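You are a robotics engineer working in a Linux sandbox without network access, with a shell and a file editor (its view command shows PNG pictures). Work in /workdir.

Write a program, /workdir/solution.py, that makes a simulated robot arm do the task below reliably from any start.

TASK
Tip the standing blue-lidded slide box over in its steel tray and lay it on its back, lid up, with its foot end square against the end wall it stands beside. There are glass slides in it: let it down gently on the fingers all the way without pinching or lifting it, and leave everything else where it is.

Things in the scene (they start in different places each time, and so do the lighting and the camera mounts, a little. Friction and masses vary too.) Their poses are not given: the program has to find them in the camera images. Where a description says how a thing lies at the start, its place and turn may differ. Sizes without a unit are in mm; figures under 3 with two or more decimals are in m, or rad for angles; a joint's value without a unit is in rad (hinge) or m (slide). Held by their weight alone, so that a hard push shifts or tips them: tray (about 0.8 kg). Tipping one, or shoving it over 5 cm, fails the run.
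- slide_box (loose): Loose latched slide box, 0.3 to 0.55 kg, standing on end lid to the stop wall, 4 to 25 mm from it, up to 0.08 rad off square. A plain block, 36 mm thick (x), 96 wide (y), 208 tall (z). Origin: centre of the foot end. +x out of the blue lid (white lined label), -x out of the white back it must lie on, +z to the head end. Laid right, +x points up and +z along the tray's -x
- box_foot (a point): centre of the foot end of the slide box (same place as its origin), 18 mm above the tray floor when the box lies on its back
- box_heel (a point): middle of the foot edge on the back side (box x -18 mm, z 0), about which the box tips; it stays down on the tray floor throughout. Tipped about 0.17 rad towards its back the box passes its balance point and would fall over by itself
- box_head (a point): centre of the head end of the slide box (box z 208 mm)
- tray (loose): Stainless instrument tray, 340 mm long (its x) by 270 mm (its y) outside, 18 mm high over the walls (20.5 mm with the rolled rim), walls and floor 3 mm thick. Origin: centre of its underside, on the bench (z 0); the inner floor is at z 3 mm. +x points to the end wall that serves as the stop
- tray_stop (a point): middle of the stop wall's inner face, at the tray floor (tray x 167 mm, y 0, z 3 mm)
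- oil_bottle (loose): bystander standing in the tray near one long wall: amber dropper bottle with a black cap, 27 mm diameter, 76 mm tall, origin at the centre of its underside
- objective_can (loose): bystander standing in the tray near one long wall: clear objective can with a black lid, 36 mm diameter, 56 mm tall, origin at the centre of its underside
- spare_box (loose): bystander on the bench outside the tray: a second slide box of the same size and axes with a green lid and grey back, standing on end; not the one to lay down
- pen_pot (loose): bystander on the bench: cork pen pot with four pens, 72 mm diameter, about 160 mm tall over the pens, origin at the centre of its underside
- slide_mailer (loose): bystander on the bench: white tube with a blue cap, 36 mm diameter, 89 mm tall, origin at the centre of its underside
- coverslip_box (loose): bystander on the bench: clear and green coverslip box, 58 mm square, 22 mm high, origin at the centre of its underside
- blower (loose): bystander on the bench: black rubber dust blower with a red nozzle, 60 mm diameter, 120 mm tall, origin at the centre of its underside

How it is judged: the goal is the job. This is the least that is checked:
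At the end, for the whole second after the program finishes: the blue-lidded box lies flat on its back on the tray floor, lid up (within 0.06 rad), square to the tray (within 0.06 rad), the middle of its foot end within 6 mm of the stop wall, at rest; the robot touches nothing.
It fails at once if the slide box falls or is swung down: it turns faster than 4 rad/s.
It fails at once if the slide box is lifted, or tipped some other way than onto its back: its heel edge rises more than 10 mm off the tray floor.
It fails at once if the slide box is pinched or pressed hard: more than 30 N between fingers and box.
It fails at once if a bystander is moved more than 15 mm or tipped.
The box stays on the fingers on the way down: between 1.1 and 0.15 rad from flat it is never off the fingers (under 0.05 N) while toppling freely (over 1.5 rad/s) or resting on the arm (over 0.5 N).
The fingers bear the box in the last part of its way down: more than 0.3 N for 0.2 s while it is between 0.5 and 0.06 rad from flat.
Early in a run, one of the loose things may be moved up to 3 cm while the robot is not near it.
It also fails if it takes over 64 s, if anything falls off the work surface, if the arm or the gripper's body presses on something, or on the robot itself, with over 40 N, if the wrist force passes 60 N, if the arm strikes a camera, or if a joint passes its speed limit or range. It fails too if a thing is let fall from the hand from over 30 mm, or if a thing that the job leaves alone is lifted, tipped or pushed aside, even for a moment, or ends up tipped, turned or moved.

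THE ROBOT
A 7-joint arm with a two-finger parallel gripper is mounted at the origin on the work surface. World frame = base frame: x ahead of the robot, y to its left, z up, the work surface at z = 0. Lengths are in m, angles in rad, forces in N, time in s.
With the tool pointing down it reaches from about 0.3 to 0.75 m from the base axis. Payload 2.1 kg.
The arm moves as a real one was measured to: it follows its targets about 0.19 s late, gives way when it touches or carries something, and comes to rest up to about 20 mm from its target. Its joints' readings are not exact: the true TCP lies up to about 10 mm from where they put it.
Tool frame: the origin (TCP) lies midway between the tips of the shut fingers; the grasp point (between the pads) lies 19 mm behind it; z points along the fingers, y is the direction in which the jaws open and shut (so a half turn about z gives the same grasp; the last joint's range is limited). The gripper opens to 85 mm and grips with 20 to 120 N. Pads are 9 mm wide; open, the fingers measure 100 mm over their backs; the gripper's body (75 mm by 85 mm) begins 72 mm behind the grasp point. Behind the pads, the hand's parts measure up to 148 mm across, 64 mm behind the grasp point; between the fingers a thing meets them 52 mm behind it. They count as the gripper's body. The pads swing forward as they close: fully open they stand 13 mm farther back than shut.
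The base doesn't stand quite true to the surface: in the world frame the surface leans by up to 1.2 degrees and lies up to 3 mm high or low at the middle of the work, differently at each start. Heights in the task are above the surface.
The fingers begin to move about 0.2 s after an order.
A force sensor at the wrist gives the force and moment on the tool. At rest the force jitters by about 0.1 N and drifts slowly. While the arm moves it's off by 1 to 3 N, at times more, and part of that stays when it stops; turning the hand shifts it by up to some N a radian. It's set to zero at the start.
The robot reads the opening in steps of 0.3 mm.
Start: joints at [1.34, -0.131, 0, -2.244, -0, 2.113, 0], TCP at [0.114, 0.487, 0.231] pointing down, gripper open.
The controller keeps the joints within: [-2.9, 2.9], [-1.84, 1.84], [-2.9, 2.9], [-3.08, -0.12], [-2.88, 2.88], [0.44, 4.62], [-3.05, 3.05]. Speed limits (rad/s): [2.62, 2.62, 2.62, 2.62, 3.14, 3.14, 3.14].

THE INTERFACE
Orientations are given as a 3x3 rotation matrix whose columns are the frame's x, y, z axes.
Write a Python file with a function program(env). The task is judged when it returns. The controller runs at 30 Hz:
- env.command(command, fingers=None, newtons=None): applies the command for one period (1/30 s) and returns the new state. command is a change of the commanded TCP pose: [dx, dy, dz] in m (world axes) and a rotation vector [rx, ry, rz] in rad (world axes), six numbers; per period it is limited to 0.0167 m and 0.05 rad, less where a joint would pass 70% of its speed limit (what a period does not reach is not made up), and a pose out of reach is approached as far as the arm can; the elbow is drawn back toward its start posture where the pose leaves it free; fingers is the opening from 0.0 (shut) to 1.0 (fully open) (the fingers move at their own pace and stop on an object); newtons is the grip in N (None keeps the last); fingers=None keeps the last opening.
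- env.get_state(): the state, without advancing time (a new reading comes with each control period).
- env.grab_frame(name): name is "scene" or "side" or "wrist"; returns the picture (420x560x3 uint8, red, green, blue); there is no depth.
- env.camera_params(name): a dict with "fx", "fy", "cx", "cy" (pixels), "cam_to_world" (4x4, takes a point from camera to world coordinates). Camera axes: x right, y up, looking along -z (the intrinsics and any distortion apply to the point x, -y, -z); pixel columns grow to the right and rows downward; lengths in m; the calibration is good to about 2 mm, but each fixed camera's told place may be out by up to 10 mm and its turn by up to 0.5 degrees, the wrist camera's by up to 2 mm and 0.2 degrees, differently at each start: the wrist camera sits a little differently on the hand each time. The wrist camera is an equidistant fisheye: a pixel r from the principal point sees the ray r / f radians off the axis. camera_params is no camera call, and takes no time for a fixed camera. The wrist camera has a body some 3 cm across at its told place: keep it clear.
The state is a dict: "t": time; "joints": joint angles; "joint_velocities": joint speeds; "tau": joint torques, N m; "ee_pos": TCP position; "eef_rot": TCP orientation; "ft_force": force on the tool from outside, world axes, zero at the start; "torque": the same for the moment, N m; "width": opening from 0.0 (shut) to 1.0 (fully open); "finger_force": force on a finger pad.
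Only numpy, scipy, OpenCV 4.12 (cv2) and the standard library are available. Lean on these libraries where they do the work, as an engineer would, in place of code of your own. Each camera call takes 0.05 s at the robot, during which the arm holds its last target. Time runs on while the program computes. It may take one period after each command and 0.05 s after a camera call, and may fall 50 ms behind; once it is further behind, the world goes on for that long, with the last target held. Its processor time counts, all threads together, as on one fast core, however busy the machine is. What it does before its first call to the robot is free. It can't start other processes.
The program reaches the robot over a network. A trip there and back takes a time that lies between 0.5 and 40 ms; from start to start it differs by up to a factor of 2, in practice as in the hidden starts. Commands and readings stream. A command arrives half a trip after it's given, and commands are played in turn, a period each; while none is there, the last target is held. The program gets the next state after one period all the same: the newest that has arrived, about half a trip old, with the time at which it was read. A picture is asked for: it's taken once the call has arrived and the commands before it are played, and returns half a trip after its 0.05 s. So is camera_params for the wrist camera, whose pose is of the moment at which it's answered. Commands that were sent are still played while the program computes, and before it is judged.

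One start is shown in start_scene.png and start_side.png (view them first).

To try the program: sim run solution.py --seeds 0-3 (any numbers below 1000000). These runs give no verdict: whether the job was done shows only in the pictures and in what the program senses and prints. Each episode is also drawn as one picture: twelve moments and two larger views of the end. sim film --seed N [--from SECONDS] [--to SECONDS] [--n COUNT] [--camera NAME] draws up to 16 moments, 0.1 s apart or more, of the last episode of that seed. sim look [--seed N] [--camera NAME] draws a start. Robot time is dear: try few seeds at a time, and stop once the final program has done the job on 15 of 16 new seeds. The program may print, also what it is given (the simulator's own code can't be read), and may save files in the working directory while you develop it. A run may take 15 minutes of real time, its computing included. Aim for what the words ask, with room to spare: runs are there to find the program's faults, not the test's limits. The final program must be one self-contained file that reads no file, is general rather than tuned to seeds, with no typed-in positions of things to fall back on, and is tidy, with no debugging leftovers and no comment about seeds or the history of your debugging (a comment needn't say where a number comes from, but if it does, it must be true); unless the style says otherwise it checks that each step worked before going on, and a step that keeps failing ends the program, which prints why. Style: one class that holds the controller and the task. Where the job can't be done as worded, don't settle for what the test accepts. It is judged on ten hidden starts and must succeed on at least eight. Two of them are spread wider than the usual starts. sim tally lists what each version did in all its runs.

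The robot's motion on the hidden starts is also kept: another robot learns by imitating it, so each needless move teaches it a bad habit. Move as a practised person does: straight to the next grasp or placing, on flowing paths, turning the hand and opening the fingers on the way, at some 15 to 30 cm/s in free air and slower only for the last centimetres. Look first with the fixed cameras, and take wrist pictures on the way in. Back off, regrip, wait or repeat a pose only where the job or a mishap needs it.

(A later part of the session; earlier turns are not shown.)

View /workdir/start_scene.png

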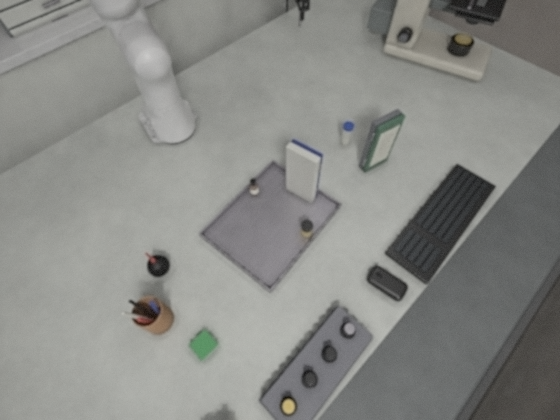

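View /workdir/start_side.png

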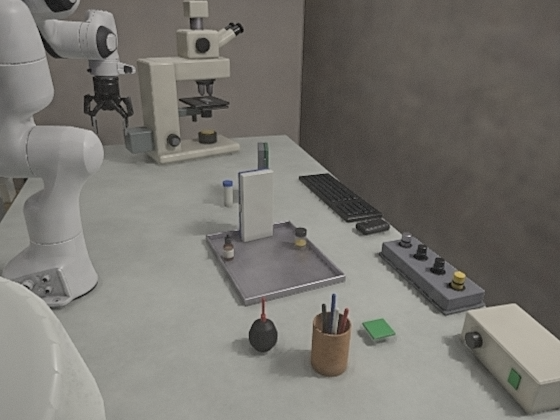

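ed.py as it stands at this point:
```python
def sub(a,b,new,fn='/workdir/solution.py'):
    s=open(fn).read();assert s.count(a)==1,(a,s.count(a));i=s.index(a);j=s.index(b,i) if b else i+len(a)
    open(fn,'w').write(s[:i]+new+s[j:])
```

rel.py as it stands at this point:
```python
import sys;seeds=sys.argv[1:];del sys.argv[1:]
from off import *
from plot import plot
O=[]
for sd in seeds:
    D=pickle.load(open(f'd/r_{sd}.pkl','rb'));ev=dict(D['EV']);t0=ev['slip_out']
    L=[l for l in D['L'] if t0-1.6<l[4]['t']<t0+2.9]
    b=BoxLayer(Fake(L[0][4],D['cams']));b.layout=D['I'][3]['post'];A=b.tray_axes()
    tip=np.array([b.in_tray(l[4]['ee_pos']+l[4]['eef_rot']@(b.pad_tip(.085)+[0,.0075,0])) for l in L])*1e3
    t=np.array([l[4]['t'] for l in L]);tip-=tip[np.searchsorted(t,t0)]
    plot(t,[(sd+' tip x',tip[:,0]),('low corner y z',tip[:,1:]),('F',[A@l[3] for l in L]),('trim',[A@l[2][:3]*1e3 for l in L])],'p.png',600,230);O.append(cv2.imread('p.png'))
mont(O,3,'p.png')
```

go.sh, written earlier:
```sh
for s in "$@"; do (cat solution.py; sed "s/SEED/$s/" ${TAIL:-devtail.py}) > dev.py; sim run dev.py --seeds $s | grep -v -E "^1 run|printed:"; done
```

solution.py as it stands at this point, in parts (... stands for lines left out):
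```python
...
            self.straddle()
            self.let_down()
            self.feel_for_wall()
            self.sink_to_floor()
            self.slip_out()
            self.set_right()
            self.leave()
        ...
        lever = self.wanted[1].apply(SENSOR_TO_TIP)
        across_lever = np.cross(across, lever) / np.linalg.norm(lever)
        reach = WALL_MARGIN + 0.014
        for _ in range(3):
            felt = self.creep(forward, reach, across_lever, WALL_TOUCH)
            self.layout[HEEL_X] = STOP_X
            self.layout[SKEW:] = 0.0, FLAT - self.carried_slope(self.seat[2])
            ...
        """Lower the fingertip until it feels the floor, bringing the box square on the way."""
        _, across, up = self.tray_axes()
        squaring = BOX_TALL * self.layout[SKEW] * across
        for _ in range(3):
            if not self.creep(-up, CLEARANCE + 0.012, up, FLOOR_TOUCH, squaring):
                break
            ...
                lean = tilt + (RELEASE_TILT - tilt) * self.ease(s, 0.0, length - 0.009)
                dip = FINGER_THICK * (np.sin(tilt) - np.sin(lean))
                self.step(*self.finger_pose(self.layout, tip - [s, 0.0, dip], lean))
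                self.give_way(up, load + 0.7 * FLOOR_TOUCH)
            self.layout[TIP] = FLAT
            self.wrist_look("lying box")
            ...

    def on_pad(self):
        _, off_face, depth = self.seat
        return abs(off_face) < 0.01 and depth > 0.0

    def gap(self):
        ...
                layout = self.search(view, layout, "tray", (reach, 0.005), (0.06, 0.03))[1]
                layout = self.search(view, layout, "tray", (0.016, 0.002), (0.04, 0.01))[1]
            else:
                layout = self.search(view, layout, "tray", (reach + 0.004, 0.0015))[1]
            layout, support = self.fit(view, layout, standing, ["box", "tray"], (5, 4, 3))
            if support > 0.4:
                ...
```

```bash
cd /workdir; python3 - <<'E'
from ed import sub
sub('''            self.sink_to_floor()
            self.slip_out()''',None,'''            level_trim = self.trim.copy()
            self.sink_to_floor()
            self.slip_out(level_trim)''')
sub('''        for _ in range(3):
            if not self.creep(-up''','        for _ in range(3):\n            tip, tilt','''        felt = self.creep(-up, CLEARANCE + 0.012, up, FLOOR_TOUCH, squaring)
        too_early = self.fingertip()[0][2] > FLOOR_Z + FINGER_THICK + 0.005
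        if felt and too_early:
            felt = self.creep(-up, CLEARANCE + 0.006, up, FLOOR_TOUCH)
        if not felt:
            raise StepFailed("the fingertip does not find the tray floor")

    def slip_out(self, level_trim):
        """Draw the finger back over the floor, so that the head slides down its pad.

        The trim gathered while sinking would press the fingertip down and drag the tray,
        so most of it is given back as the finger sets off.
        """
        up = self.tray_axes()[2]
        load = np.median(np.array(self.forces) @ up)
        unwinding = iter([0.8 * (level_trim - self.trim) / 10] * 10)
''')
sub('''                self.give_way(up''',None,'''                self.trim += next(unwinding, 0.0)
                self.give_way(up''')
sub('depth > 0.0',None,'depth > -0.005')
sub('(reach + 0.004, 0.0015)',None,'(reach + 0.01, 0.0015)')
E
TAIL=t_a.py bash go.sh 9 | grep -v -E "fit|drawn"; bash go.sh 4 6 10 13 14| grep -v -E "fit|drawn"; python3 rel.py 9 4 6 10 13 14; cat solution.py | head -330
```

```bash
cd /workdir; tail -n +331 solution.py; awk 'length>100{print FNR": "length}' solution.py
```

View /workdir/p.png

```text
seed 9: ran (28.01 s, 0.71 s of it while the program computed)
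  peaks (forces smoothed over 0.04 s; joint_speed as a share of its limit): {'wrist_N': 4.06, 'joint_speed': 0.29}
          seat [ 46.7   0.1 -59.5]
          seat [-5.5 -0.9 19.8]
      creep True went 9.9 tip over floor 13.9
          seat [-5.9 -0.7 20.4]
      creep True went 13.1 tip over floor -0.1
          seat [ -3.7   5.  -10.4]
          seat [ -5.3  -6.7 -16.7]
          seat [ -6.9  -4.4 -14.8]
          seat [ -7.2  -6.7 -16.4]
    Stopped: nudging does not help: the box is 9.1 mm from the wall, -0.006 rad off square, 0.000 rad off flat.
    [('straddle', 0.05), ('let_down', 4.52), ('creep', 8.95), ('creep', 10.0), ('slip_out', 11.56), ('glide', 13.51), ('glide', 14.18), ('glide', 15.68), ('glide', 16.52), ('glide', 17.19), ('glide', 18.69), ('glide', 19.54), ('glide', 20.2), ('glide', 21.7), ('leave', 22.56)] 23.8167
    cant [0.  0.3 0. ]
    OVERHEAD gap 6.3 skew -0.005 support 0.77 yaw 1.868
highest fall 0 mm, largest shift of a thing to be left alone 39 mm
seed 4: ran (18.75 s, 0.51 s of it while the program computed)
  peaks (forces smoothed over 0.04 s; joint_speed as a share of its limit): {'wrist_N': 3.63, 'joint_speed': 0.27}
          seat [ 42.5  -4.6 -66.4]
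          seat [-9.8 -1.9 22.9]
      creep True went 8.2 tip over floor 13.5
          seat [-10.2  -1.7  23.3]
      creep True went 8.0 tip over floor 4.1
          seat [ -9.1   3.3 -14. ]
    Done: the box is 2.7 mm from the wall, 0.006 rad off square, 0.003 rad off flat.
    [('straddle', 0.05), ('let_down', 4.55), ('creep', 9.0), ('creep', 9.85), ('slip_out', 11.21), ('leave', 13.29)] 14.5583
    cant [0. 0. 0.]
    OVERHEAD gap -1.0 skew 0.006 support 0.74 yaw 1.404
highest fall 0 mm, largest shift of a thing to be left alone 0 mm
seed 6: ran (18.42 s, 0.52 s of it while the program computed)
  peaks (forces smoothed over 0.04 s; joint_speed as a share of its limit): {'wrist_N': 3.6, 'joint_speed': 0.29}
          seat [ 32.9  -7.6 -56.1]
          seat [-10.8  -1.5  20.9]
      creep True went 10.7 tip over floor 13.6
          seat [-11.   -1.   21.6]
      creep True went 13.6 tip over floor -0.2
          seat [ -9.1   5.2 -12.1]
    Done: the box is 0.3 mm from the wall, -0.001 rad off square, -0.014 rad off flat.
    [('straddle', 0.05), ('let_down', 3.7), ('creep', 8.14), ('creep', 9.27), ('slip_out', 10.96), ('leave', 12.97)] 14.2417
    cant [0. 0. 0.]
    OVERHEAD gap -0.5 skew 0.010 support 0.74 yaw 1.616
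highest fall 0 mm, largest shift of a thing to be left alone 0 mm
seed 10: ran (18.65 s, 0.5 s of it while the program computed)
  peaks (forces smoothed over 0.04 s; joint_speed as a share of its limit): {'wrist_N': 3.88, 'joint_speed': 0.24}
          seat [ 26.6 -15.7 -58.4]
          seat [-4.7 -3.9 16.5]
      creep True went 10.4 tip over floor 13.4
          seat [-5.8 -3.  19.4]
      creep True went 7.0 tip over floor 5.1
          seat [ -2.3   1.7 -12.1]
    Done: the box is -2.6 mm from the wall, 0.008 rad off square, 0.004 rad off flat.
    [('straddle', 0.05), ('let_down', 4.54), ('creep', 8.97), ('creep', 10.12), ('slip_out', 11.28), ('leave', 13.19)] 14.4583
    cant [0. 0. 0.]
    OVERHEAD gap -1.5 skew 0.021 support 0.83 yaw 1.445
highest fall 0 mm, largest shift of a thing to be left alone 0 mm
seed 13: ran (17.92 s, 0.47 s of it while the program computed)
  peaks (forces smoothed over 0.04 s; joint_speed as a share of its limit): {'wrist_N': 3.13, 'joint_speed': 0.29}
          seat [ 36.9   2.6 -60.1]
          seat [-10.2  -1.   18.4]
      creep True went 8.2 tip over floor 11.1
          seat [-10.4  -0.9  18.7]
      creep True went 8.0 tip over floor 0.5
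          seat [ -8.    5.9 -11.2]
    Done: the box is -2.1 mm from the wall, 0.008 rad off square, -0.006 rad off flat.
    [('straddle', 0.05), ('let_down', 3.98), ('creep', 8.42), ('creep', 9.27), ('slip_out', 10.59), ('leave', 12.47)] 13.7333
    cant [0. 0. 0.]
    OVERHEAD gap -0.9 skew 0.011 support 0.80 yaw 1.527
highest fall 0 mm, largest shift of a thing to be left alone 0 mm
seed 14: ran (19.1 s, 0.49 s of it while the program computed)
  peaks (forces smoothed over 0.04 s; joint_speed as a share of its limit): {'wrist_N': 4.88, 'joint_speed': 0.27}
          seat [ 17.1 -25.2 -57.2]
          seat [-4.4 -1.7 26.7]
      creep True went 15.5 tip over floor 13.7
          seat [-5.  -0.8 29.1]
      creep True went 6.9 tip over floor 7.7
          seat [ -1.3   4.7 -12.7]
    Done: the box is 2.9 mm from the wall, -0.006 rad off square, 0.031 rad off flat.
    [('straddle', 0.05), ('let_down', 4.18), ('creep', 8.62), ('creep', 10.23), ('slip_out', 11.32), ('leave', 13.64)] 14.9167
    cant [0. 0. 0.]
    OVERHEAD gap 0.5 skew -0.028 support 0.69 yaw 1.955
highest fall 0 mm, largest shift of a thing to be left alone 0 mm
"""Lay the standing slide box on its back in its tray, foot end against the stop wall.

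The jaws straddle the head of the box without gripping it. One finger tips the box over
its heel edge and the other bears it down, sliding the heel to the wall on the way. That
fingertip then sinks to the tray floor and draws back, so that the head slides down its pad.

Tray and box are found by fitting their edges to pictures: a first look from the scene
camera, then wrist pictures, which place them relative to the hand.
"""
from collections import deque
from itertools import product
from types import SimpleNamespace

import cv2
import numpy as np
from scipy.interpolate import CubicHermiteSpline
from scipy.spatial.transform import Rotation

PERIOD = 1 / 30
PICTURE_AGE = 0.05

# Box and tray (m).
BOX_THICK, BOX_WIDE, BOX_TALL = 0.036, 0.096, 0.208
BODY_THICK, LID_THICK = 0.021, 0.012              # a dark groove runs between them
STOP_X, SIDE_Y, FLOOR_Z = 0.167, 0.132, 0.003     # inner faces of the tray
WALL_THICK = 0.003
RIM_OUT, RIM_Z = 0.002, 0.020                   # where the bright rim turns into dark wall

# Hand (m).
FULL_OPEN = 0.085
FINGER_THICK = 0.0075
FINGER_LINK, FINGER_LINK_INSET = 0.057, 0.006     # the link on which a pad swings
SENSOR_TO_TIP = np.array([0.0, 0.046, 0.278])     # lever of the bearing finger, tool axes
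TCP_TO_WRIST = np.array([0.0, 0.0, -0.298])
SHOULDER = np.array([0.0, 0.0, 0.333])
EASY_REACH = 0.75                                 # shoulder to wrist, elbow still well bent
HAND_MOMENT = 1.38                                # N m of its own weight, held level

# The layout vector: the tray's pose in the world, then the box's heel in the tray, its
# turn off square, and how far it is tipped (0 standing, pi/2 lying).
TRAY_X, TRAY_Y, TRAY_Z, TRAY_ROLL, TRAY_PITCH, TRAY_YAW, HEEL_X, HEEL_Y, SKEW, TIP = range(10)
FLAT = np.pi / 2

# What a picture shows on crossing an edge from outside to inside.
BLUER, DARKER, SHARPLY_DARKER, DIFFERENT = range(4)

# The plan (m, rad, N).
HOVER = 0.085                  # start of the descent, above the straddle
STRADDLE_OPEN = 0.060
CAGE_OPEN = BOX_THICK + 0.004  # while the box passes its balance point
SEAT_DEPTH = 0.030             # of the box's edge on the pad, from the fingertip
HEEL_LEAD = 0.008              # urging the heel forward keeps that edge from slipping down
SECOND_LOOK = 1.1              # how far the box is tipped when the slide is aimed
CARRY_TILT = 0.72              # of the hand from upright, at the end of the way down
RELEASE_TILT = 0.56            # steeper, so that the pad ends closer to the floor
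CLEARANCE = 0.014              # of the fingertip over the floor while it pushes
WALL_MARGIN = 0.004            # the last stretch to the wall is felt out
NUDGE_HEIGHT = 0.018
CREEP = 0.010                  # m/s while feeling for a contact
WALL_TOUCH, FLOOR_TOUCH = 0.55, 1.2
GAP_OK, SKEW_OK, FLAT_OK = 0.005, 0.035, 0.04


class StepFailed(Exception):
    """A step of the task did not work."""


class BoxLayer:
    """The controller, the vision and the task."""

    def __init__(self, env):
        self.env = env
        self.state = env.get_state()
        self.layout = np.zeros(10)
        self.seat = np.zeros(3)
        self.cant = Rotation.identity()
        self.opening = FULL_OPEN
        pos, rot = self.hand_pose(self.state)
        self.wanted = self.sent = (pos, rot)
        self.lagged = [(pos, rot), (pos, rot)]
        self.trim = np.zeros(6)
        self.error = np.zeros(6)
        self.error_rate = np.zeros(6)
        self.history = deque([self.state], maxlen=10)
        self.forces = deque(maxlen=20)
        self.cameras = {name: env.camera_params(name) for name in ("scene", "side", "wrist")}
        mount = np.asarray(self.cameras["wrist"]["cam_to_world"])
        self.mount = (rot.inv().apply(mount[:3, 3] - pos),
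                      rot.inv() * Rotation.from_matrix(mount[:3, :3]))

    # ------------------------------------------------------------------ the task

    def run(self):
        try:
            self.first_look()
            self.choose_cant()
            self.straddle()
            self.let_down()
            self.feel_for_wall()
            level_trim = self.trim.copy()
            self.sink_to_floor()
            self.slip_out(level_trim)
            self.set_right()
            self.leave()
        except StepFailed as failure:
            print(f"Stopped: {failure}.")

    def first_look(self):
        """Find the tray in a fixed camera, and the box at one of its ends."""
        for name in ("scene", "side", "scene"):
            view = self.take_picture(name)
            guesses = []
            for layout in self.tray_candidates(view):
                tray_score, layout = self.search(view, layout, "tray", (0.008, 0.004), (0.04, 0.04))
                layout[HEEL_X:] = STOP_X - BOX_THICK - 0.025, 0.0, 0.0, 0.0
                box_score, layout = self.search(view, layout, "box", (0.048, 0.004), (0.08, 0.04))
                guesses.append((tray_score + box_score, layout))
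            self.layout, support = self.fit(view, self.best(guesses), True, ["box", "tray"], (4, 3))
            if support > 0.35:
                return
        raise StepFailed("no blue-lidded box is seen standing in a tray")

    def choose_cant(self):
        """For a far tray, cant the hand in the plane of its pads to bring the wrist in reach."""
        def stretch(angle):
            self.cant = Rotation.from_euler("y", angle)
            poses = [self.carry_pose(self.layout, tipped) for tipped in (0.0, 0.6, 1.2)]
            wrists = np.array([pos + rot.apply(TCP_TO_WRIST) for pos, rot, _ in poses])
            return max(np.linalg.norm(wrists - SHOULDER, axis=1).max(), EASY_REACH)

        angles = sorted(np.linspace(-0.35, 0.35, 15), key=abs)
        self.cant = Rotation.from_euler("y", min(angles, key=stretch))

    def straddle(self):
        """Sweep over the box and down around its head, aiming anew on the way in."""
        start, start_rot = self.wanted
        aim, aim_rot, _ = self.carry_pose(self.layout, 0.0)
        up = np.array([0.0, 0.0, 1.0])
        way = aim + HOVER * up - start
        length = np.linalg.norm(way)
        sweep = [s / length for s in self.ramp(length, 0.28, 0.45)]
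        turn = (aim_rot * start_rot.inv()).as_rotvec()

        def swept(share):
            climb = way[2] * (1 - (1 - share) ** 3 - share)
            return start + share * way + climb * up, Rotation.from_rotvec(share * turn) * start_rot

        for share in sweep[:-8]:
            self.step(*swept(share), FULL_OPEN + share * (STRADDLE_OPEN - FULL_OPEN))
        self.wrist_look("standing box", standing=True)

        goal, goal_rot, _ = self.carry_pose(self.layout, 0.0)
        twist = (goal_rot * aim_rot.inv()).as_rotvec()
        aim_time = 0.4 + np.linalg.norm(goal - aim) / 0.07
        end_time = aim_time + 0.7
        for k in range(round(end_time / PERIOD)):
            t = (k + 1) * PERIOD
            pos, rot = swept(sweep[min(k - 8, -1)])
            aimed = self.ease(t, 0.0, aim_time)
            sunk = self.ease(t, end_time - 1.2, end_time)
            self.step(pos + aimed * (goal - aim) - sunk * HOVER * up,
                      Rotation.from_rotvec(aimed * twist) * rot)
            if sunk > 0.6 and self.force_rise(up) > 6.0:
                self.glide(HOVER * up, 1.0)
                raise StepFailed("a finger came down on top of the box")

    def let_down(self):
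        """Swing the head down about the heel, sliding the heel to the wall in the last part."""
        plan = self.layout.copy()
        forward = self.tray_axes()[0]
        angles = self.ramp(BOX_TALL * (FLAT - self.carried_slope(SEAT_DEPTH)), 0.10, 0.08) / BOX_TALL
        swing, slide = angles[angles <= SECOND_LOOK], angles[angles > SECOND_LOOK]
        for tipped in swing:
            self.step(*self.carry_pose(plan, tipped))

        self.layout[TIP] = SECOND_LOOK - 0.08     # the arm lags
        self.wrist_look("leaning box")
        if not self.on_pad():
            raise StepFailed("the box is not leaning on the finger")
        shift = self.short_of_wall() - self.carry_pose(plan, slide[-1])[0]
        blend = CubicHermiteSpline([0, len(slide)], [0 * shift, shift],
                                   [0 * forward, CREEP * PERIOD * forward])
        for k, tipped in enumerate(slide, 1):
            pos, rot, opening = self.carry_pose(plan, tipped)
            self.step(pos + blend(k), rot, opening)

    def short_of_wall(self):
        """The TCP position that carries the head low, with the foot just short of the wall."""
        aside, _, depth = self.seat
        slope = self.carried_slope(depth)
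        heel_x = STOP_X - (RIM_Z - FLOOR_Z) * slope - WALL_MARGIN
        tip = [heel_x - BOX_TALL * np.cos(slope) + depth * np.sin(CARRY_TILT),
               self.layout[HEEL_Y] + aside,
               FLOOR_Z + CLEARANCE + FINGER_THICK * np.sin(CARRY_TILT)]
        return self.finger_pose(self.layout, tip, CARRY_TILT)[0]

    def feel_for_wall(self):
        """Carry the box on until its foot meets the wall, lightly: the tray slides easily."""
        forward, across, _ = self.tray_axes()
        lever = self.wanted[1].apply(SENSOR_TO_TIP)
        across_lever = np.cross(across, lever) / np.linalg.norm(lever)
        reach = WALL_MARGIN + 0.014
        for _ in range(3):
            felt = self.creep(forward, reach, across_lever, WALL_TOUCH)
            self.layout[HEEL_X] = STOP_X
            self.layout[SKEW:] = 0.0, FLAT - self.carried_slope(self.seat[2])
            self.wrist_look("lowered box")
            gap = self.gap() - (RIM_Z - FLOOR_Z) * (FLAT - self.layout[TIP])
            if gap < (GAP_OK if felt else 0.001):
                return
            reach = gap + WALL_MARGIN
        raise StepFailed("the foot of the box does not reach the wall")

    def sink_to_floor(self):
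        """Lower the fingertip until it feels the floor, bringing the box square on the way."""
        _, across, up = self.tray_axes()
        squaring = BOX_TALL * self.layout[SKEW] * across
        felt = self.creep(-up, CLEARANCE + 0.012, up, FLOOR_TOUCH, squaring)
        too_early = self.fingertip()[0][2] > FLOOR_Z + FINGER_THICK + 0.005
        if felt and too_early:
            felt = self.creep(-up, CLEARANCE + 0.006, up, FLOOR_TOUCH)
        if not felt:
            raise StepFailed("the fingertip does not find the tray floor")

    def slip_out(self, level_trim):
        """Draw the finger back over the floor, so that the head slides down its pad.

        The trim gathered while sinking would press the fingertip down and drag the tray,
        so most of it is given back as the finger sets off.
        """
        up = self.tray_axes()[2]
        load = np.median(np.array(self.forces) @ up)
        unwinding = iter([0.8 * (level_trim - self.trim) / 10] * 10)
        for _ in range(3):
            tip, tilt = self.fingertip()
            length = max(self.seat[2], 0.0) * np.sin(tilt) + 0.011
            for s in self.ramp(length, 0.016, 0.05):
                lean = tilt + (RELEASE_TILT - tilt) * self.ease(s, 0.0, length - 0.009)
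                dip = FINGER_THICK * (np.sin(tilt) - np.sin(lean))
                self.step(*self.finger_pose(self.layout, tip - [s, 0.0, dip], lean))
                self.trim += next(unwinding, 0.0)
                self.give_way(up, load + 0.7 * FLOOR_TOUCH)
            self.layout[TIP] = FLAT
            self.wrist_look("lying box")
            if self.lies_flat() and not self.on_pad():
                return
        raise StepFailed("the box does not come off the finger")

    def set_right(self):
        """Should the box lie off the wall or askew, nudge its head with the fingertip."""
        for _ in range(3):
            if self.is_home():
                return
            forward, across, up = self.tray_axes()
            tip, _ = self.fingertip()
            self.glide((FLOOR_Z + NUDGE_HEIGHT - tip[2]) * up, 0.6)
            self.glide((STOP_X - BOX_TALL + 0.002 - tip[0]) * forward, 1.5)
            if abs(self.layout[SKEW]) > SKEW_OK / 2:
                self.glide(BOX_TALL * self.layout[SKEW] * across + 0.001 * forward, 1.2)
            self.glide(-0.008 * forward, 0.8)
            self.layout[[HEEL_X, SKEW]] = STOP_X, self.layout[SKEW] / 2
            self.wrist_look("nudged box")

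    def leave(self):
        """Draw the hand back and up, and tell how the box was left."""
        forward, _, up = self.tray_axes()
        start, rot = self.wanted
        for share in self.ramp(0.09, 0.18, 0.3) / 0.09:
            self.step(start - 0.04 * share * (2 - share) * forward + 0.07 * share ** 1.3 * up, rot)
        if not self.is_home():
            raise StepFailed(f"nudging does not help: {self.describe()}")
        print(f"Done: {self.describe()}.")

    def on_pad(self):
        _, off_face, depth = self.seat
        return abs(off_face) < 0.01 and depth > -0.005

    def gap(self):
        return STOP_X - self.layout[HEEL_X]

    def lies_flat(self):
        return abs(self.layout[TIP] - FLAT) < FLAT_OK

    def is_home(self):
        return self.lies_flat() and abs(self.gap()) < GAP_OK and abs(self.layout[SKEW]) < SKEW_OK

    def describe(self):
        return (f"the box is {1000 * self.gap():.1f} mm from the wall, "
                f"{self.layout[SKEW]:.3f} rad off square, "
                f"{FLAT - self.layout[TIP]:.3f} rad off flat")

    # ------------------------------------------------------------------ geometry

    @staticmethod
    def hand_pose(state):
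        return np.array(state["ee_pos"]), Rotation.from_matrix(state["eef_rot"])

    @staticmethod
    def tray_pose(layout):
        """World pose of the tray, for one layout or for a stack of them."""
        return layout[..., :TRAY_ROLL], Rotation.from_euler("xyz", layout[..., TRAY_ROLL:HEEL_X])

    @classmethod
    def box_pose(cls, layout):
        """World pose of the box's axes at its heel."""
        pos, rot = cls.tray_pose(layout)
        heel = layout[..., HEEL_X:TIP] * [1, 1, 0] + [0, 0, FLOOR_Z]
        return pos + rot.apply(heel), rot * Rotation.from_euler("ZY", layout[..., SKEW:] * [1, -1])

    def tray_axes(self):
        return self.tray_pose(self.layout)[1].as_matrix().T

    def in_tray(self, point):
        return self.tray_axes() @ (point - self.tray_pose(self.layout)[0])

    def seat_in(self, view):
        """Where the head's back edge lies on the bearing pad: aside, off its face, up from its tip."""
        heel, box = self.box_pose(self.layout)
        pos, rot = view.hand
        edge = rot.inv().apply(heel + box.apply([0.0, 0.0, BOX_TALL]) - pos)
        return self.cant.apply(edge - self.pad_tip(view.opening)) * [1, -1, -1]

    @staticmethod
    def carried_slope(depth):
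        """Slope of the box during the slide, with its edge so far up the pad."""
        height = CLEARANCE + FINGER_THICK * np.sin(CARRY_TILT) + depth * np.cos(CARRY_TILT)
        return np.arcsin(height / BOX_TALL)

    @staticmethod
    def pad_tip(opening):
```

```text
        """Tip of the bearing finger's pad face in the tool frame."""
        reach = np.sqrt(FINGER_LINK ** 2 - (np.array([opening / 2, 0.0]) - FINGER_LINK_INSET) ** 2)
        return np.array([0.0, opening / 2, reach[0] - reach[1]])

    def fingertip(self):
        """Where the bearing fingertip is wanted in the tray, and the hand's tilt."""
        pos, rot = self.wanted
        jaws = self.tray_axes() @ rot.apply([0.0, -1.0, 0.0])
        tip = self.in_tray(pos + rot.apply(self.pad_tip(self.opening)))
        return tip, np.arctan2(jaws[2], jaws[0])

    def hand_in_tray(self, tilt, skew):
        """The hand leaning away from the stop wall, its y axis to the bearing finger."""
        return Rotation.from_euler("ZYZ", [skew, np.pi - tilt, -np.pi / 2]) * self.cant

    def finger_pose(self, layout, tip, tilt, skew=0.0, opening=FULL_OPEN):
        """TCP pose and opening that put the bearing fingertip at a point of the tray."""
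        origin, tray = self.tray_pose(layout)
        rot = tray * self.hand_in_tray(tilt, skew)
        return origin + tray.apply(tip) - rot.apply(self.pad_tip(opening)), rot, opening

    def carry_pose(self, layout, tipped):
        """TCP pose and opening for the box tipped by the given angle.

        The hand turns with the box until it is past its balance point. After that it turns
        less and less, to stay clear of the tray, and the jaws open to give the head room.
        """
        parting, span = 0.3, 2 * (CARRY_TILT - 0.3)
        past = np.clip(tipped - parting, 0.0, span)
        tilt = min(tipped, parting) + past - past ** 2 / (2 * span)
        slack = (STRADDLE_OPEN - CAGE_OPEN) * (1 - self.ease(tipped, 0.0, 0.12))
        opening = CAGE_OPEN + slack + (FULL_OPEN - CAGE_OPEN) * self.ease(tipped, parting, 1.25)
        skew = layout[SKEW] * (1 - self.ease(tipped, 0.5, SECOND_LOOK))
        heel = [layout[HEEL_X] + HEEL_LEAD * self.ease(tipped, 0.5, 1.3), layout[HEEL_Y], FLOOR_Z]
        seat = heel + Rotation.from_euler("ZY", [skew, -tipped]).apply([-0.6 * slack, 0, BOX_TALL])
        tip = seat - Rotation.from_euler("ZY", [skew, -tilt]).apply([0.0, 0.0, SEAT_DEPTH])
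        return self.finger_pose(layout, tip, tilt, skew, opening)

    # ------------------------------------------------------------------ the controller

    @staticmethod
    def ease(value, start, end):
        """Rises smoothly from 0 at start to 1 at end."""
        x = np.clip((value - start) / (end - start), 0.0, 1.0)
        return x * x * (3 - 2 * x)

    @classmethod
    def ramp(cls, length, speed, accel):
        """Distance covered after each period of a move from rest to rest."""
        speed = min(speed, np.sqrt(length * accel))
        rise = 1.2 * speed / accel
        times = np.arange(PERIOD / 2, length / speed + rise, PERIOD)
        covered = np.cumsum(cls.ease(np.minimum(times, times[::-1]), 0.0, rise) + 0.03)
        return covered * length / covered[-1]

    @staticmethod
    def between(start, end):
        return np.r_[end[0] - start[0], (end[1] * start[1].inv()).as_rotvec()]

    @staticmethod
    def moved(pose, change):
        return pose[0] + change[:3], Rotation.from_rotvec(change[3:]) * pose[1]

    def step(self, pos, rot, opening=None):
        """Command one period toward the wanted pose.

        The arm is expected to follow with its usual lag. What it strays from that, through
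        joint friction and load, a PID loop takes out.
        """
        self.wanted = (pos, rot)
        self.opening = self.opening if opening is None else opening
        gain = np.repeat([0.5, 0.25], 3)
        target = self.moved(self.wanted, self.trim + gain * (self.error + 0.06 * self.error_rate))
        change = self.between(self.sent, target)
        change /= max(1.0, np.linalg.norm(change[:3]) / 0.016, np.linalg.norm(change[3:]) / 0.048)
        self.sent = self.moved(self.sent, change)
        self.observe(self.env.command(change, self.opening / FULL_OPEN, 20))

    def observe(self, state):
        """Take in a new reading: update the lag model, the tracking error and the force."""
        elapsed = state["t"] - self.state["t"]
        self.state = state
        if elapsed <= 0:
            return
        self.history.append(state)
        parts = max(1, round(elapsed / PERIOD))
        share = 1 - np.exp(-elapsed / parts / 0.085)
        for _, stage in product(range(parts), (0, 1)):
            leader = self.lagged[0] if stage else self.wanted
            pose = self.lagged[stage]
            self.lagged[stage] = self.moved(pose, share * self.between(pose, leader))
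        pose = self.hand_pose(state)
        error = self.between(pose, self.lagged[1])
        self.error_rate = (error - self.error) / max(elapsed, PERIOD)
        self.error = error
        limit = np.repeat([0.025, 0.06], 3)
        self.trim = np.clip(self.trim + np.repeat([3.5, 1.5], 3) * PERIOD * error, -limit, limit)

        # Across the lever to the fingertip, the moment gives the force with far less noise.
        lever = pose[1].apply(SENSOR_TO_TIP)
        moment = state["torque"] - HAND_MOMENT * np.cross(pose[1].apply([0, 0, 1]), [0, 0, -1])
        force = np.cross(moment, lever) + lever * (lever @ state["ft_force"])
        self.forces.append(force / (lever @ lever))

    def force_rise(self, axis):
        """By how much the force along an axis has just risen, for two readings running."""
        along = np.array(self.forces) @ axis
        return along[-2:].min() - np.median(along[:-6])

    def give_way(self, axis, limit):
        """Ease off along an axis for as long as the force there is over the limit."""
        self.trim[:3] += 0.008 * PERIOD * max(self.forces[-1] @ axis - limit, 0.0) * axis

    def creep(self, direction, limit, feeler, touch, sidestep=0.0):
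        """Move slowly until the force along the feeler axis rises; returns whether it did."""
        start, rot = self.wanted
        for s in np.arange(CREEP * PERIOD, limit, CREEP * PERIOD):
            self.step(start + s * direction + sidestep * self.ease(s, 0.0, 0.007), rot)
            if self.force_rise(feeler) > touch:
                self.stop_here()
                return True
        return False

    def stop_here(self):
        """Want the place where the hand is, so that it presses no further."""
        pos = self.hand_pose(self.state)[0]
        self.wanted = (pos, self.wanted[1])
        self.lagged = [(pos, rot) for _, rot in self.lagged]
        self.error[:3] = self.error_rate[:3] = 0.0
        self.step(*self.wanted)

    def glide(self, shift, duration):
        start, rot = self.wanted
        for k in range(round(duration / PERIOD)):
            self.step(start + shift * self.ease((k + 1) * PERIOD, 0.0, duration), rot)

    # ------------------------------------------------------------------ vision

    def take_picture(self, name):
        """A view: the camera's pose, a blueness and a grey image, and what the hand hides."""
        image = self.env.grab_frame(name)
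        self.observe(self.env.get_state())
        params = self.cameras[name]
        red, green, blue = cv2.split(cv2.GaussianBlur(image.astype(np.float32), (0, 0), 0.8))
        grey = (red + green + blue) / 3
        view = SimpleNamespace(
            fisheye=name == "wrist", blue=blue - np.maximum(red, green), grey=grey,
            sharp=2 * grey - 1.8 * cv2.GaussianBlur(grey, (0, 0), 2.5),   # mutes soft shadows
            hidden=np.zeros(grey.shape, np.uint8),
            focal=np.array([params["fx"], params["fy"]]),
            centre=np.array([params["cx"], params["cy"]]))
        if view.fisheye:
            pos, rot, view.opening = self.hand_at(self.state["t"] - PICTURE_AGE)
            view.hand = (pos, rot)
            view.pos, view.axes = pos + rot.apply(self.mount[0]), (rot * self.mount[1]).as_matrix()
            self.hide_hand(view, pos, rot)
        else:
            place = np.asarray(params["cam_to_world"])
            view.pos, view.axes = place[:3, 3], place[:3, :3]
        return view

    def hand_at(self, time):
        """Position, rotation and opening of the hand a moment ago."""
        times = [state["t"] for state in self.history]
        i = int(np.clip(np.searchsorted(times, time), 1, len(times) - 1))
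        share = np.interp(time, [times[i - 1], times[i]], [0.0, 1.0])
        earlier, later = self.hand_pose(self.history[i - 1]), self.hand_pose(self.history[i])
        pos, rot = self.moved(earlier, share * self.between(earlier, later))
        return pos, rot, self.history[i - 1]["width"] * FULL_OPEN

    def hide_hand(self, view, pos, rot):
        _, pad, tip = self.pad_tip(view.opening)
        blocks = [((-0.007, 0.007), (pad - 0.003, pad + 0.011), (tip - 0.04, tip + 0.003)),
                  ((-0.010, 0.010), (pad - 0.003, pad + 0.020), (tip - 0.06, tip - 0.025)),
                  ((-0.017, 0.017), (pad - 0.003, pad + 0.034), (-0.11, tip - 0.058)),
                  ((-0.018, 0.018), (0.0, 0.07), (-0.13, -0.095))]
        for block, side in product(blocks, (1, -1)):
            corners = np.array(list(product(*block))) * [1, side, 1]
            pixels = self.project(view, pos + rot.apply(corners))
            cv2.fillConvexPoly(view.hidden, cv2.convexHull(pixels.round().astype(np.int32)), 1)

    @staticmethod
    def project(view, points):
        local = (points - view.pos) @ (view.axes * [1, -1, -1])
        across, depth = local[..., :2], local[..., 2:]
        if not view.fisheye:
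            return view.centre + view.focal * across / depth
        radius = np.hypot(local[..., :1], local[..., 1:2]) + 1e-9
        return view.centre + view.focal * across * (np.arctan2(radius, depth) / radius)

    @staticmethod
    def sample(image, pixels, outside=np.nan):
        return cv2.remap(image, pixels.astype(np.float32), None, cv2.INTER_LINEAR,
                         borderValue=outside)

    def tray_candidates(self, view):
        """Layouts for the dark outlines of the tray's size within the arm's reach."""
        cell = 0.006
        xs, ys = np.arange(0.0, 1.0, cell), np.arange(-0.7, 0.7, cell)
        plane = np.stack(np.broadcast_arrays(xs, ys[:, None], RIM_Z / 2), axis=-1)
        plan = self.sample(view.grey, self.project(view, plane), outside=0)
        lines = np.tanh(cv2.morphologyEx(plan, cv2.MORPH_BLACKHAT, np.ones((7, 7))) / 15)
        corners = np.array([[1, 1, 0], [1, -1, 0], [-1, -1, 0], [-1, 1, 0]]) * [STOP_X, SIDE_Y, 0]
        half = round(np.hypot(STOP_X, SIDE_Y) / cell) + 6
        matches = []
        for yaw in np.arange(0.0, np.pi, 0.06):
            outline = np.zeros((2 * half + 1, 2 * half + 1), np.float32)
            points = half + Rotation.from_euler("z", yaw).apply(corners)[:, :2] / cell
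            cv2.polylines(outline, [points.round().astype(np.int32)], True, 1.0)
            kernel = cv2.GaussianBlur(outline, (0, 0), 1.0) - cv2.GaussianBlur(outline, (0, 0), 3.5)
            _, score, _, (i, j) = cv2.minMaxLoc(cv2.filter2D(lines, -1, kernel / outline.sum()))
            matches.append((score, xs[i], ys[j], yaw))
        for _ in range(2):
            _, x, y, yaw = max(matches)
            matches = [match for match in matches if abs(np.sin(match[3] - yaw)) > 0.1]
            for end in (0.0, np.pi):
                yield np.array([x, y, 0, 0, 0, yaw - end, STOP_X - BOX_THICK, 0, 0, 0])

    def with_tray_moved(self, layout, x, y, turn):
        """The layout with the tray moved along its own axes and the box left where it is."""
        moved = layout.copy()
        moved[:TRAY_ROLL] += self.tray_pose(layout)[1].apply([x, y, 0.0])
        moved[[TRAY_YAW, SKEW]] += turn, -turn
        heel = [layout[HEEL_X] - x, layout[HEEL_Y] - y, 0.0]
        moved[[HEEL_X, HEEL_Y]] = Rotation.from_euler("z", -turn).apply(heel)[:2]
        return moved

    def wrist_look(self, what, standing=False):
        """Update the layout from a wrist picture.

        The look at the standing box searches widely, since things may have been moved. It sees
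        the whole tray, so the later, closer looks keep to the tray's turn that it found.
        """
        for attempt in range(3):
            view = self.take_picture("wrist")
            reach = (0.06 if standing else 0.02) + 0.02 * attempt
            leans = [0.0] if standing else [-0.05, 0.0, 0.05]
            boxes = [self.search(view, self.layout + lean * np.eye(10)[TIP], "box",
                                 (reach, 0.004), (0.15, 0.05)) for lean in leans]
            layout, _ = self.fit(view, self.best(boxes), standing, ["box"], (12, 9, 6, 4))
            if standing:
                layout = self.search(view, layout, "tray", (reach, 0.005), (0.06, 0.03))[1]
                layout = self.search(view, layout, "tray", (0.016, 0.002), (0.04, 0.01))[1]
            else:
                layout = self.search(view, layout, "tray", (reach + 0.01, 0.0015))[1]
            layout, support = self.fit(view, layout, standing, ["box", "tray"], (5, 4, 3))
            if support > 0.4:
                self.layout = layout
                self.seat = self.seat_in(view)
                return
        raise StepFailed(f"the wrist camera cannot make out the {what} in its tray")

    @staticmethod
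    def tray_edges(eye):
        """(start, end, inward direction, look) of the tray's edges seen from a point."""
        half = np.array([STOP_X, SIDE_Y, 0.0])
        for axis, sign in product((0, 1), (1, -1)):
            out, along = sign * np.eye(3)[axis], np.eye(3)[1 - axis] * (half - 0.005)
            if (eye - out * half) @ out > 0.1 * eye[2]:
                middle = out * (half + WALL_THICK)
            else:
                middle = out * (half + RIM_OUT) + [0.0, 0.0, RIM_Z]
            yield middle - along, middle + along, -out, SHARPLY_DARKER

    @staticmethod
    def box_edges(eye):
        """(start, end, inward direction, look) of the outlines of lid and body."""
        x = np.eye(3)[0]
        seam = BOX_THICK - LID_THICK
        corners = np.array([[0, -1, 0], [0, 1, 0], [0, 1, 2], [0, -1, 2]]) * [0, BOX_WIDE, BOX_TALL] / 2
        sides = [(corners[i], corners[(i + 1) % 4]) for i in range(4)]
        facing = [(eye - a) @ np.cross(b - a, x) > 0 for a, b in sides]
        for i, (a, b) in enumerate(sides):
            across = np.cross(x, b - a)
            if facing[i] != (eye[0] > BOX_THICK):
                yield a + BOX_THICK * x, b + BOX_THICK * x, -x if facing[i] else across, BLUER
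            if facing[i] != (eye[0] < 0):
                yield a, b, x if facing[i] else across, DIFFERENT
            if facing[i]:
                yield a + seam * x, b + seam * x, x, BLUER
                yield a + BODY_THICK * x, b + BODY_THICK * x, x, DARKER
            if facing[i] != facing[i - 1]:
                inward = (b if facing[i] else corners[i - 1]) - a
                yield a + seam * x, a + BOX_THICK * x, inward, BLUER
                yield a, a + BODY_THICK * x, inward, DIFFERENT

    def edge_points(self, view, layout, thing, spacing):
        """Points on a thing's visible edges, in its own frame, with their image normals."""
        pose = self.box_pose if thing == "box" else self.tray_pose
        edges = self.box_edges if thing == "box" else self.tray_edges
        origin, rot = pose(layout)
        rows = []
        for start, end, inward, look in edges(rot.inv().apply(view.pos - origin)):
            length = np.linalg.norm(end - start)
            ends = self.project(view, origin + rot.apply([start, end]))
            number = max(1, round(np.linalg.norm(ends[1] - ends[0]) / spacing))
            rest = np.r_[(end - start) / length, inward / np.linalg.norm(inward), look]
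            shares = (np.arange(number)[:, None] + 0.7) / (number + 0.4)
            rows.append(np.c_[start + shares * (end - start), np.tile(rest, (number, 1))])
        local, along, inward, looks = np.split(np.vstack(rows), [3, 6, 9], axis=1)
        world = origin + rot.apply(local)
        pixels = self.project(view, world)
        tangent, inside = (self.project(view, world + 0.001 * rot.apply(direction)) - pixels
                           for direction in (along, inward))
        normals = tangent[:, ::-1] * [1, -1] / np.linalg.norm(tangent, axis=1, keepdims=True)
        normals *= np.sign(np.sum(normals * inside, axis=1, keepdims=True))
        keep = self.sample(view.hidden, pixels[None], outside=1)[0] == 0
        if thing == "tray":
            keep &= ~self.behind_box(view, layout, world)
        else:
            keep &= ~self.behind_wall(view, layout, world)
        return SimpleNamespace(pose=pose, local=local[keep], pixels=pixels[keep],
                               normals=normals[keep], looks=looks[keep, 0])

    def behind_box(self, view, layout, points):
        heel, rot = self.box_pose(layout)
        eye, rays = rot.inv().apply(view.pos - heel), rot.inv().apply(points - view.pos)
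        faces = np.array([[0, -BOX_WIDE / 2, 0], [BOX_THICK, BOX_WIDE / 2, BOX_TALL]])
        crossings = (faces + [[-0.004], [0.004]] - eye)[:, None] / (rays + 1e-12)
        return crossings.min(axis=0).max(axis=1) < crossings.max(axis=0).min(axis=1)

    def behind_wall(self, view, layout, points):
        origin, rot = self.tray_pose(layout)
        eye, points = rot.inv().apply(view.pos - origin), rot.inv().apply(points - origin)
        at_rim = points + (eye - points) * (RIM_Z - points[:, 2:]) / (eye[2] - points[:, 2:])
        return (points[:, 2] < RIM_Z) & (at_rim[:, 0] > STOP_X)

    def contrast(self, view, pixels, normals, looks):
        """How strongly the picture changes, as each edge should, over +-normal at pixels."""
        blue, grey, sharp = (
            self.sample(image, pixels + normals) - self.sample(image, pixels - normals)
            for image in (view.blue, view.grey, view.sharp))
        return np.nan_to_num(np.choose(looks.astype(int), [1.5 * blue, -grey, -sharp, np.abs(grey)]))

    @staticmethod
    def best(scored_layouts):
        return max(scored_layouts, key=lambda scored: scored[0])[1]

    def search(self, view, layout, thing, shift, turn=(0.0, 1.0)):
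        """The best (score, layout) over a grid of shifts and turns, each given as (reach, step)."""
        edge = self.edge_points(view, layout, thing, 14 if view.fisheye else 6)
        if not len(edge.local):
            return 0.0, layout
        shifts, turns = (np.arange(-reach, reach + step / 2, step) for reach, step in (shift, turn))
        origin, rot = edge.pose(layout)
        axes = self.tray_pose(layout)[1].as_matrix().T
        places = np.array(list(product(shifts, shifts)))
        scores = []
        for angle in turns:
            points = origin + (Rotation.from_rotvec(angle * axes[2]) * rot).apply(edge.local)
            pixels = self.project(view, points + (places @ axes[:2])[:, None])
            normals = edge.normals * (4.0 if view.fisheye and thing == "box" else 2.0)
            scores.append(np.tanh(self.contrast(view, pixels, normals, edge.looks) / 40).mean(axis=1))
        i, j = np.unravel_index(np.argmax(scores), np.shape(scores))
        if thing == "tray":
            return scores[i][j], self.with_tray_moved(layout, *places[j], turns[i])
        moved = layout.copy()
        moved[HEEL_X:TIP] += *places[j], turns[i]
        return scores[i][j], moved

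    def fit(self, view, guess, standing, things, windows):
        """Fit the layout to the edges near it. Also returns the share of edges matched."""
        spread = np.array([0.01, 0.01, 0.004, 0.008, 0.008, 0.05, 0.02, 0.02, 0.1, 1e-5])
        if not standing:
            spread[[TRAY_YAW, TIP]] = 0.008, 0.1
        layout = guess.copy()
        for window in windows:
            offsets = np.arange(-window, window + 0.1, 0.25)
            nudged = layout + 1e-5 * np.eye(10)
            found = []
            for thing in things:
                edge = self.edge_points(view, layout, thing, 3 if thing == "box" else 5)
                if len(edge.local) < 15:
                    return guess, False
                probes = edge.pixels + offsets[:, None, None] * edge.normals
                strength = self.contrast(view, probes, edge.normals, edge.looks)
                origins, rots = edge.pose(nudged)
                points = origins[:, None] + edge.local @ rots.as_matrix().transpose(0, 2, 1)
                slopes = np.sum((self.project(view, points) - edge.pixels) * edge.normals, axis=2)
                group = np.where((edge.local[:, 0] >= STOP_X), "stop wall", thing)
                found.append((slopes.T / 1e-5, offsets[strength.argmax(axis=0)],
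                              strength.max(axis=0) > 6, group))
            jacobian, misses, clear, groups = map(np.concatenate, zip(*found))
            change = np.zeros(10)
            for scale in np.geomspace(window / 2, 0.7, 6):
                weighted = jacobian.T * clear / (1 + ((misses - jacobian @ change) / scale) ** 2)
                change = np.linalg.solve(weighted @ jacobian + np.diag(4 / spread ** 2),
                                         weighted @ misses + 4 * (guess - layout) / spread ** 2)
            layout += change
        matched = clear & (np.abs(misses - jacobian @ change) < 1.5)
        return layout, min(matched[groups == name].sum() / max(np.sum(groups == name), 1)
                           for name in ("box", "tray", "stop wall")[:2 + view.fisheye])


def program(env):
    cv2.setNumThreads(1)
    BoxLayer(env).run()
171: 101
317: 103
600: 104
663: 101
683: 102
```

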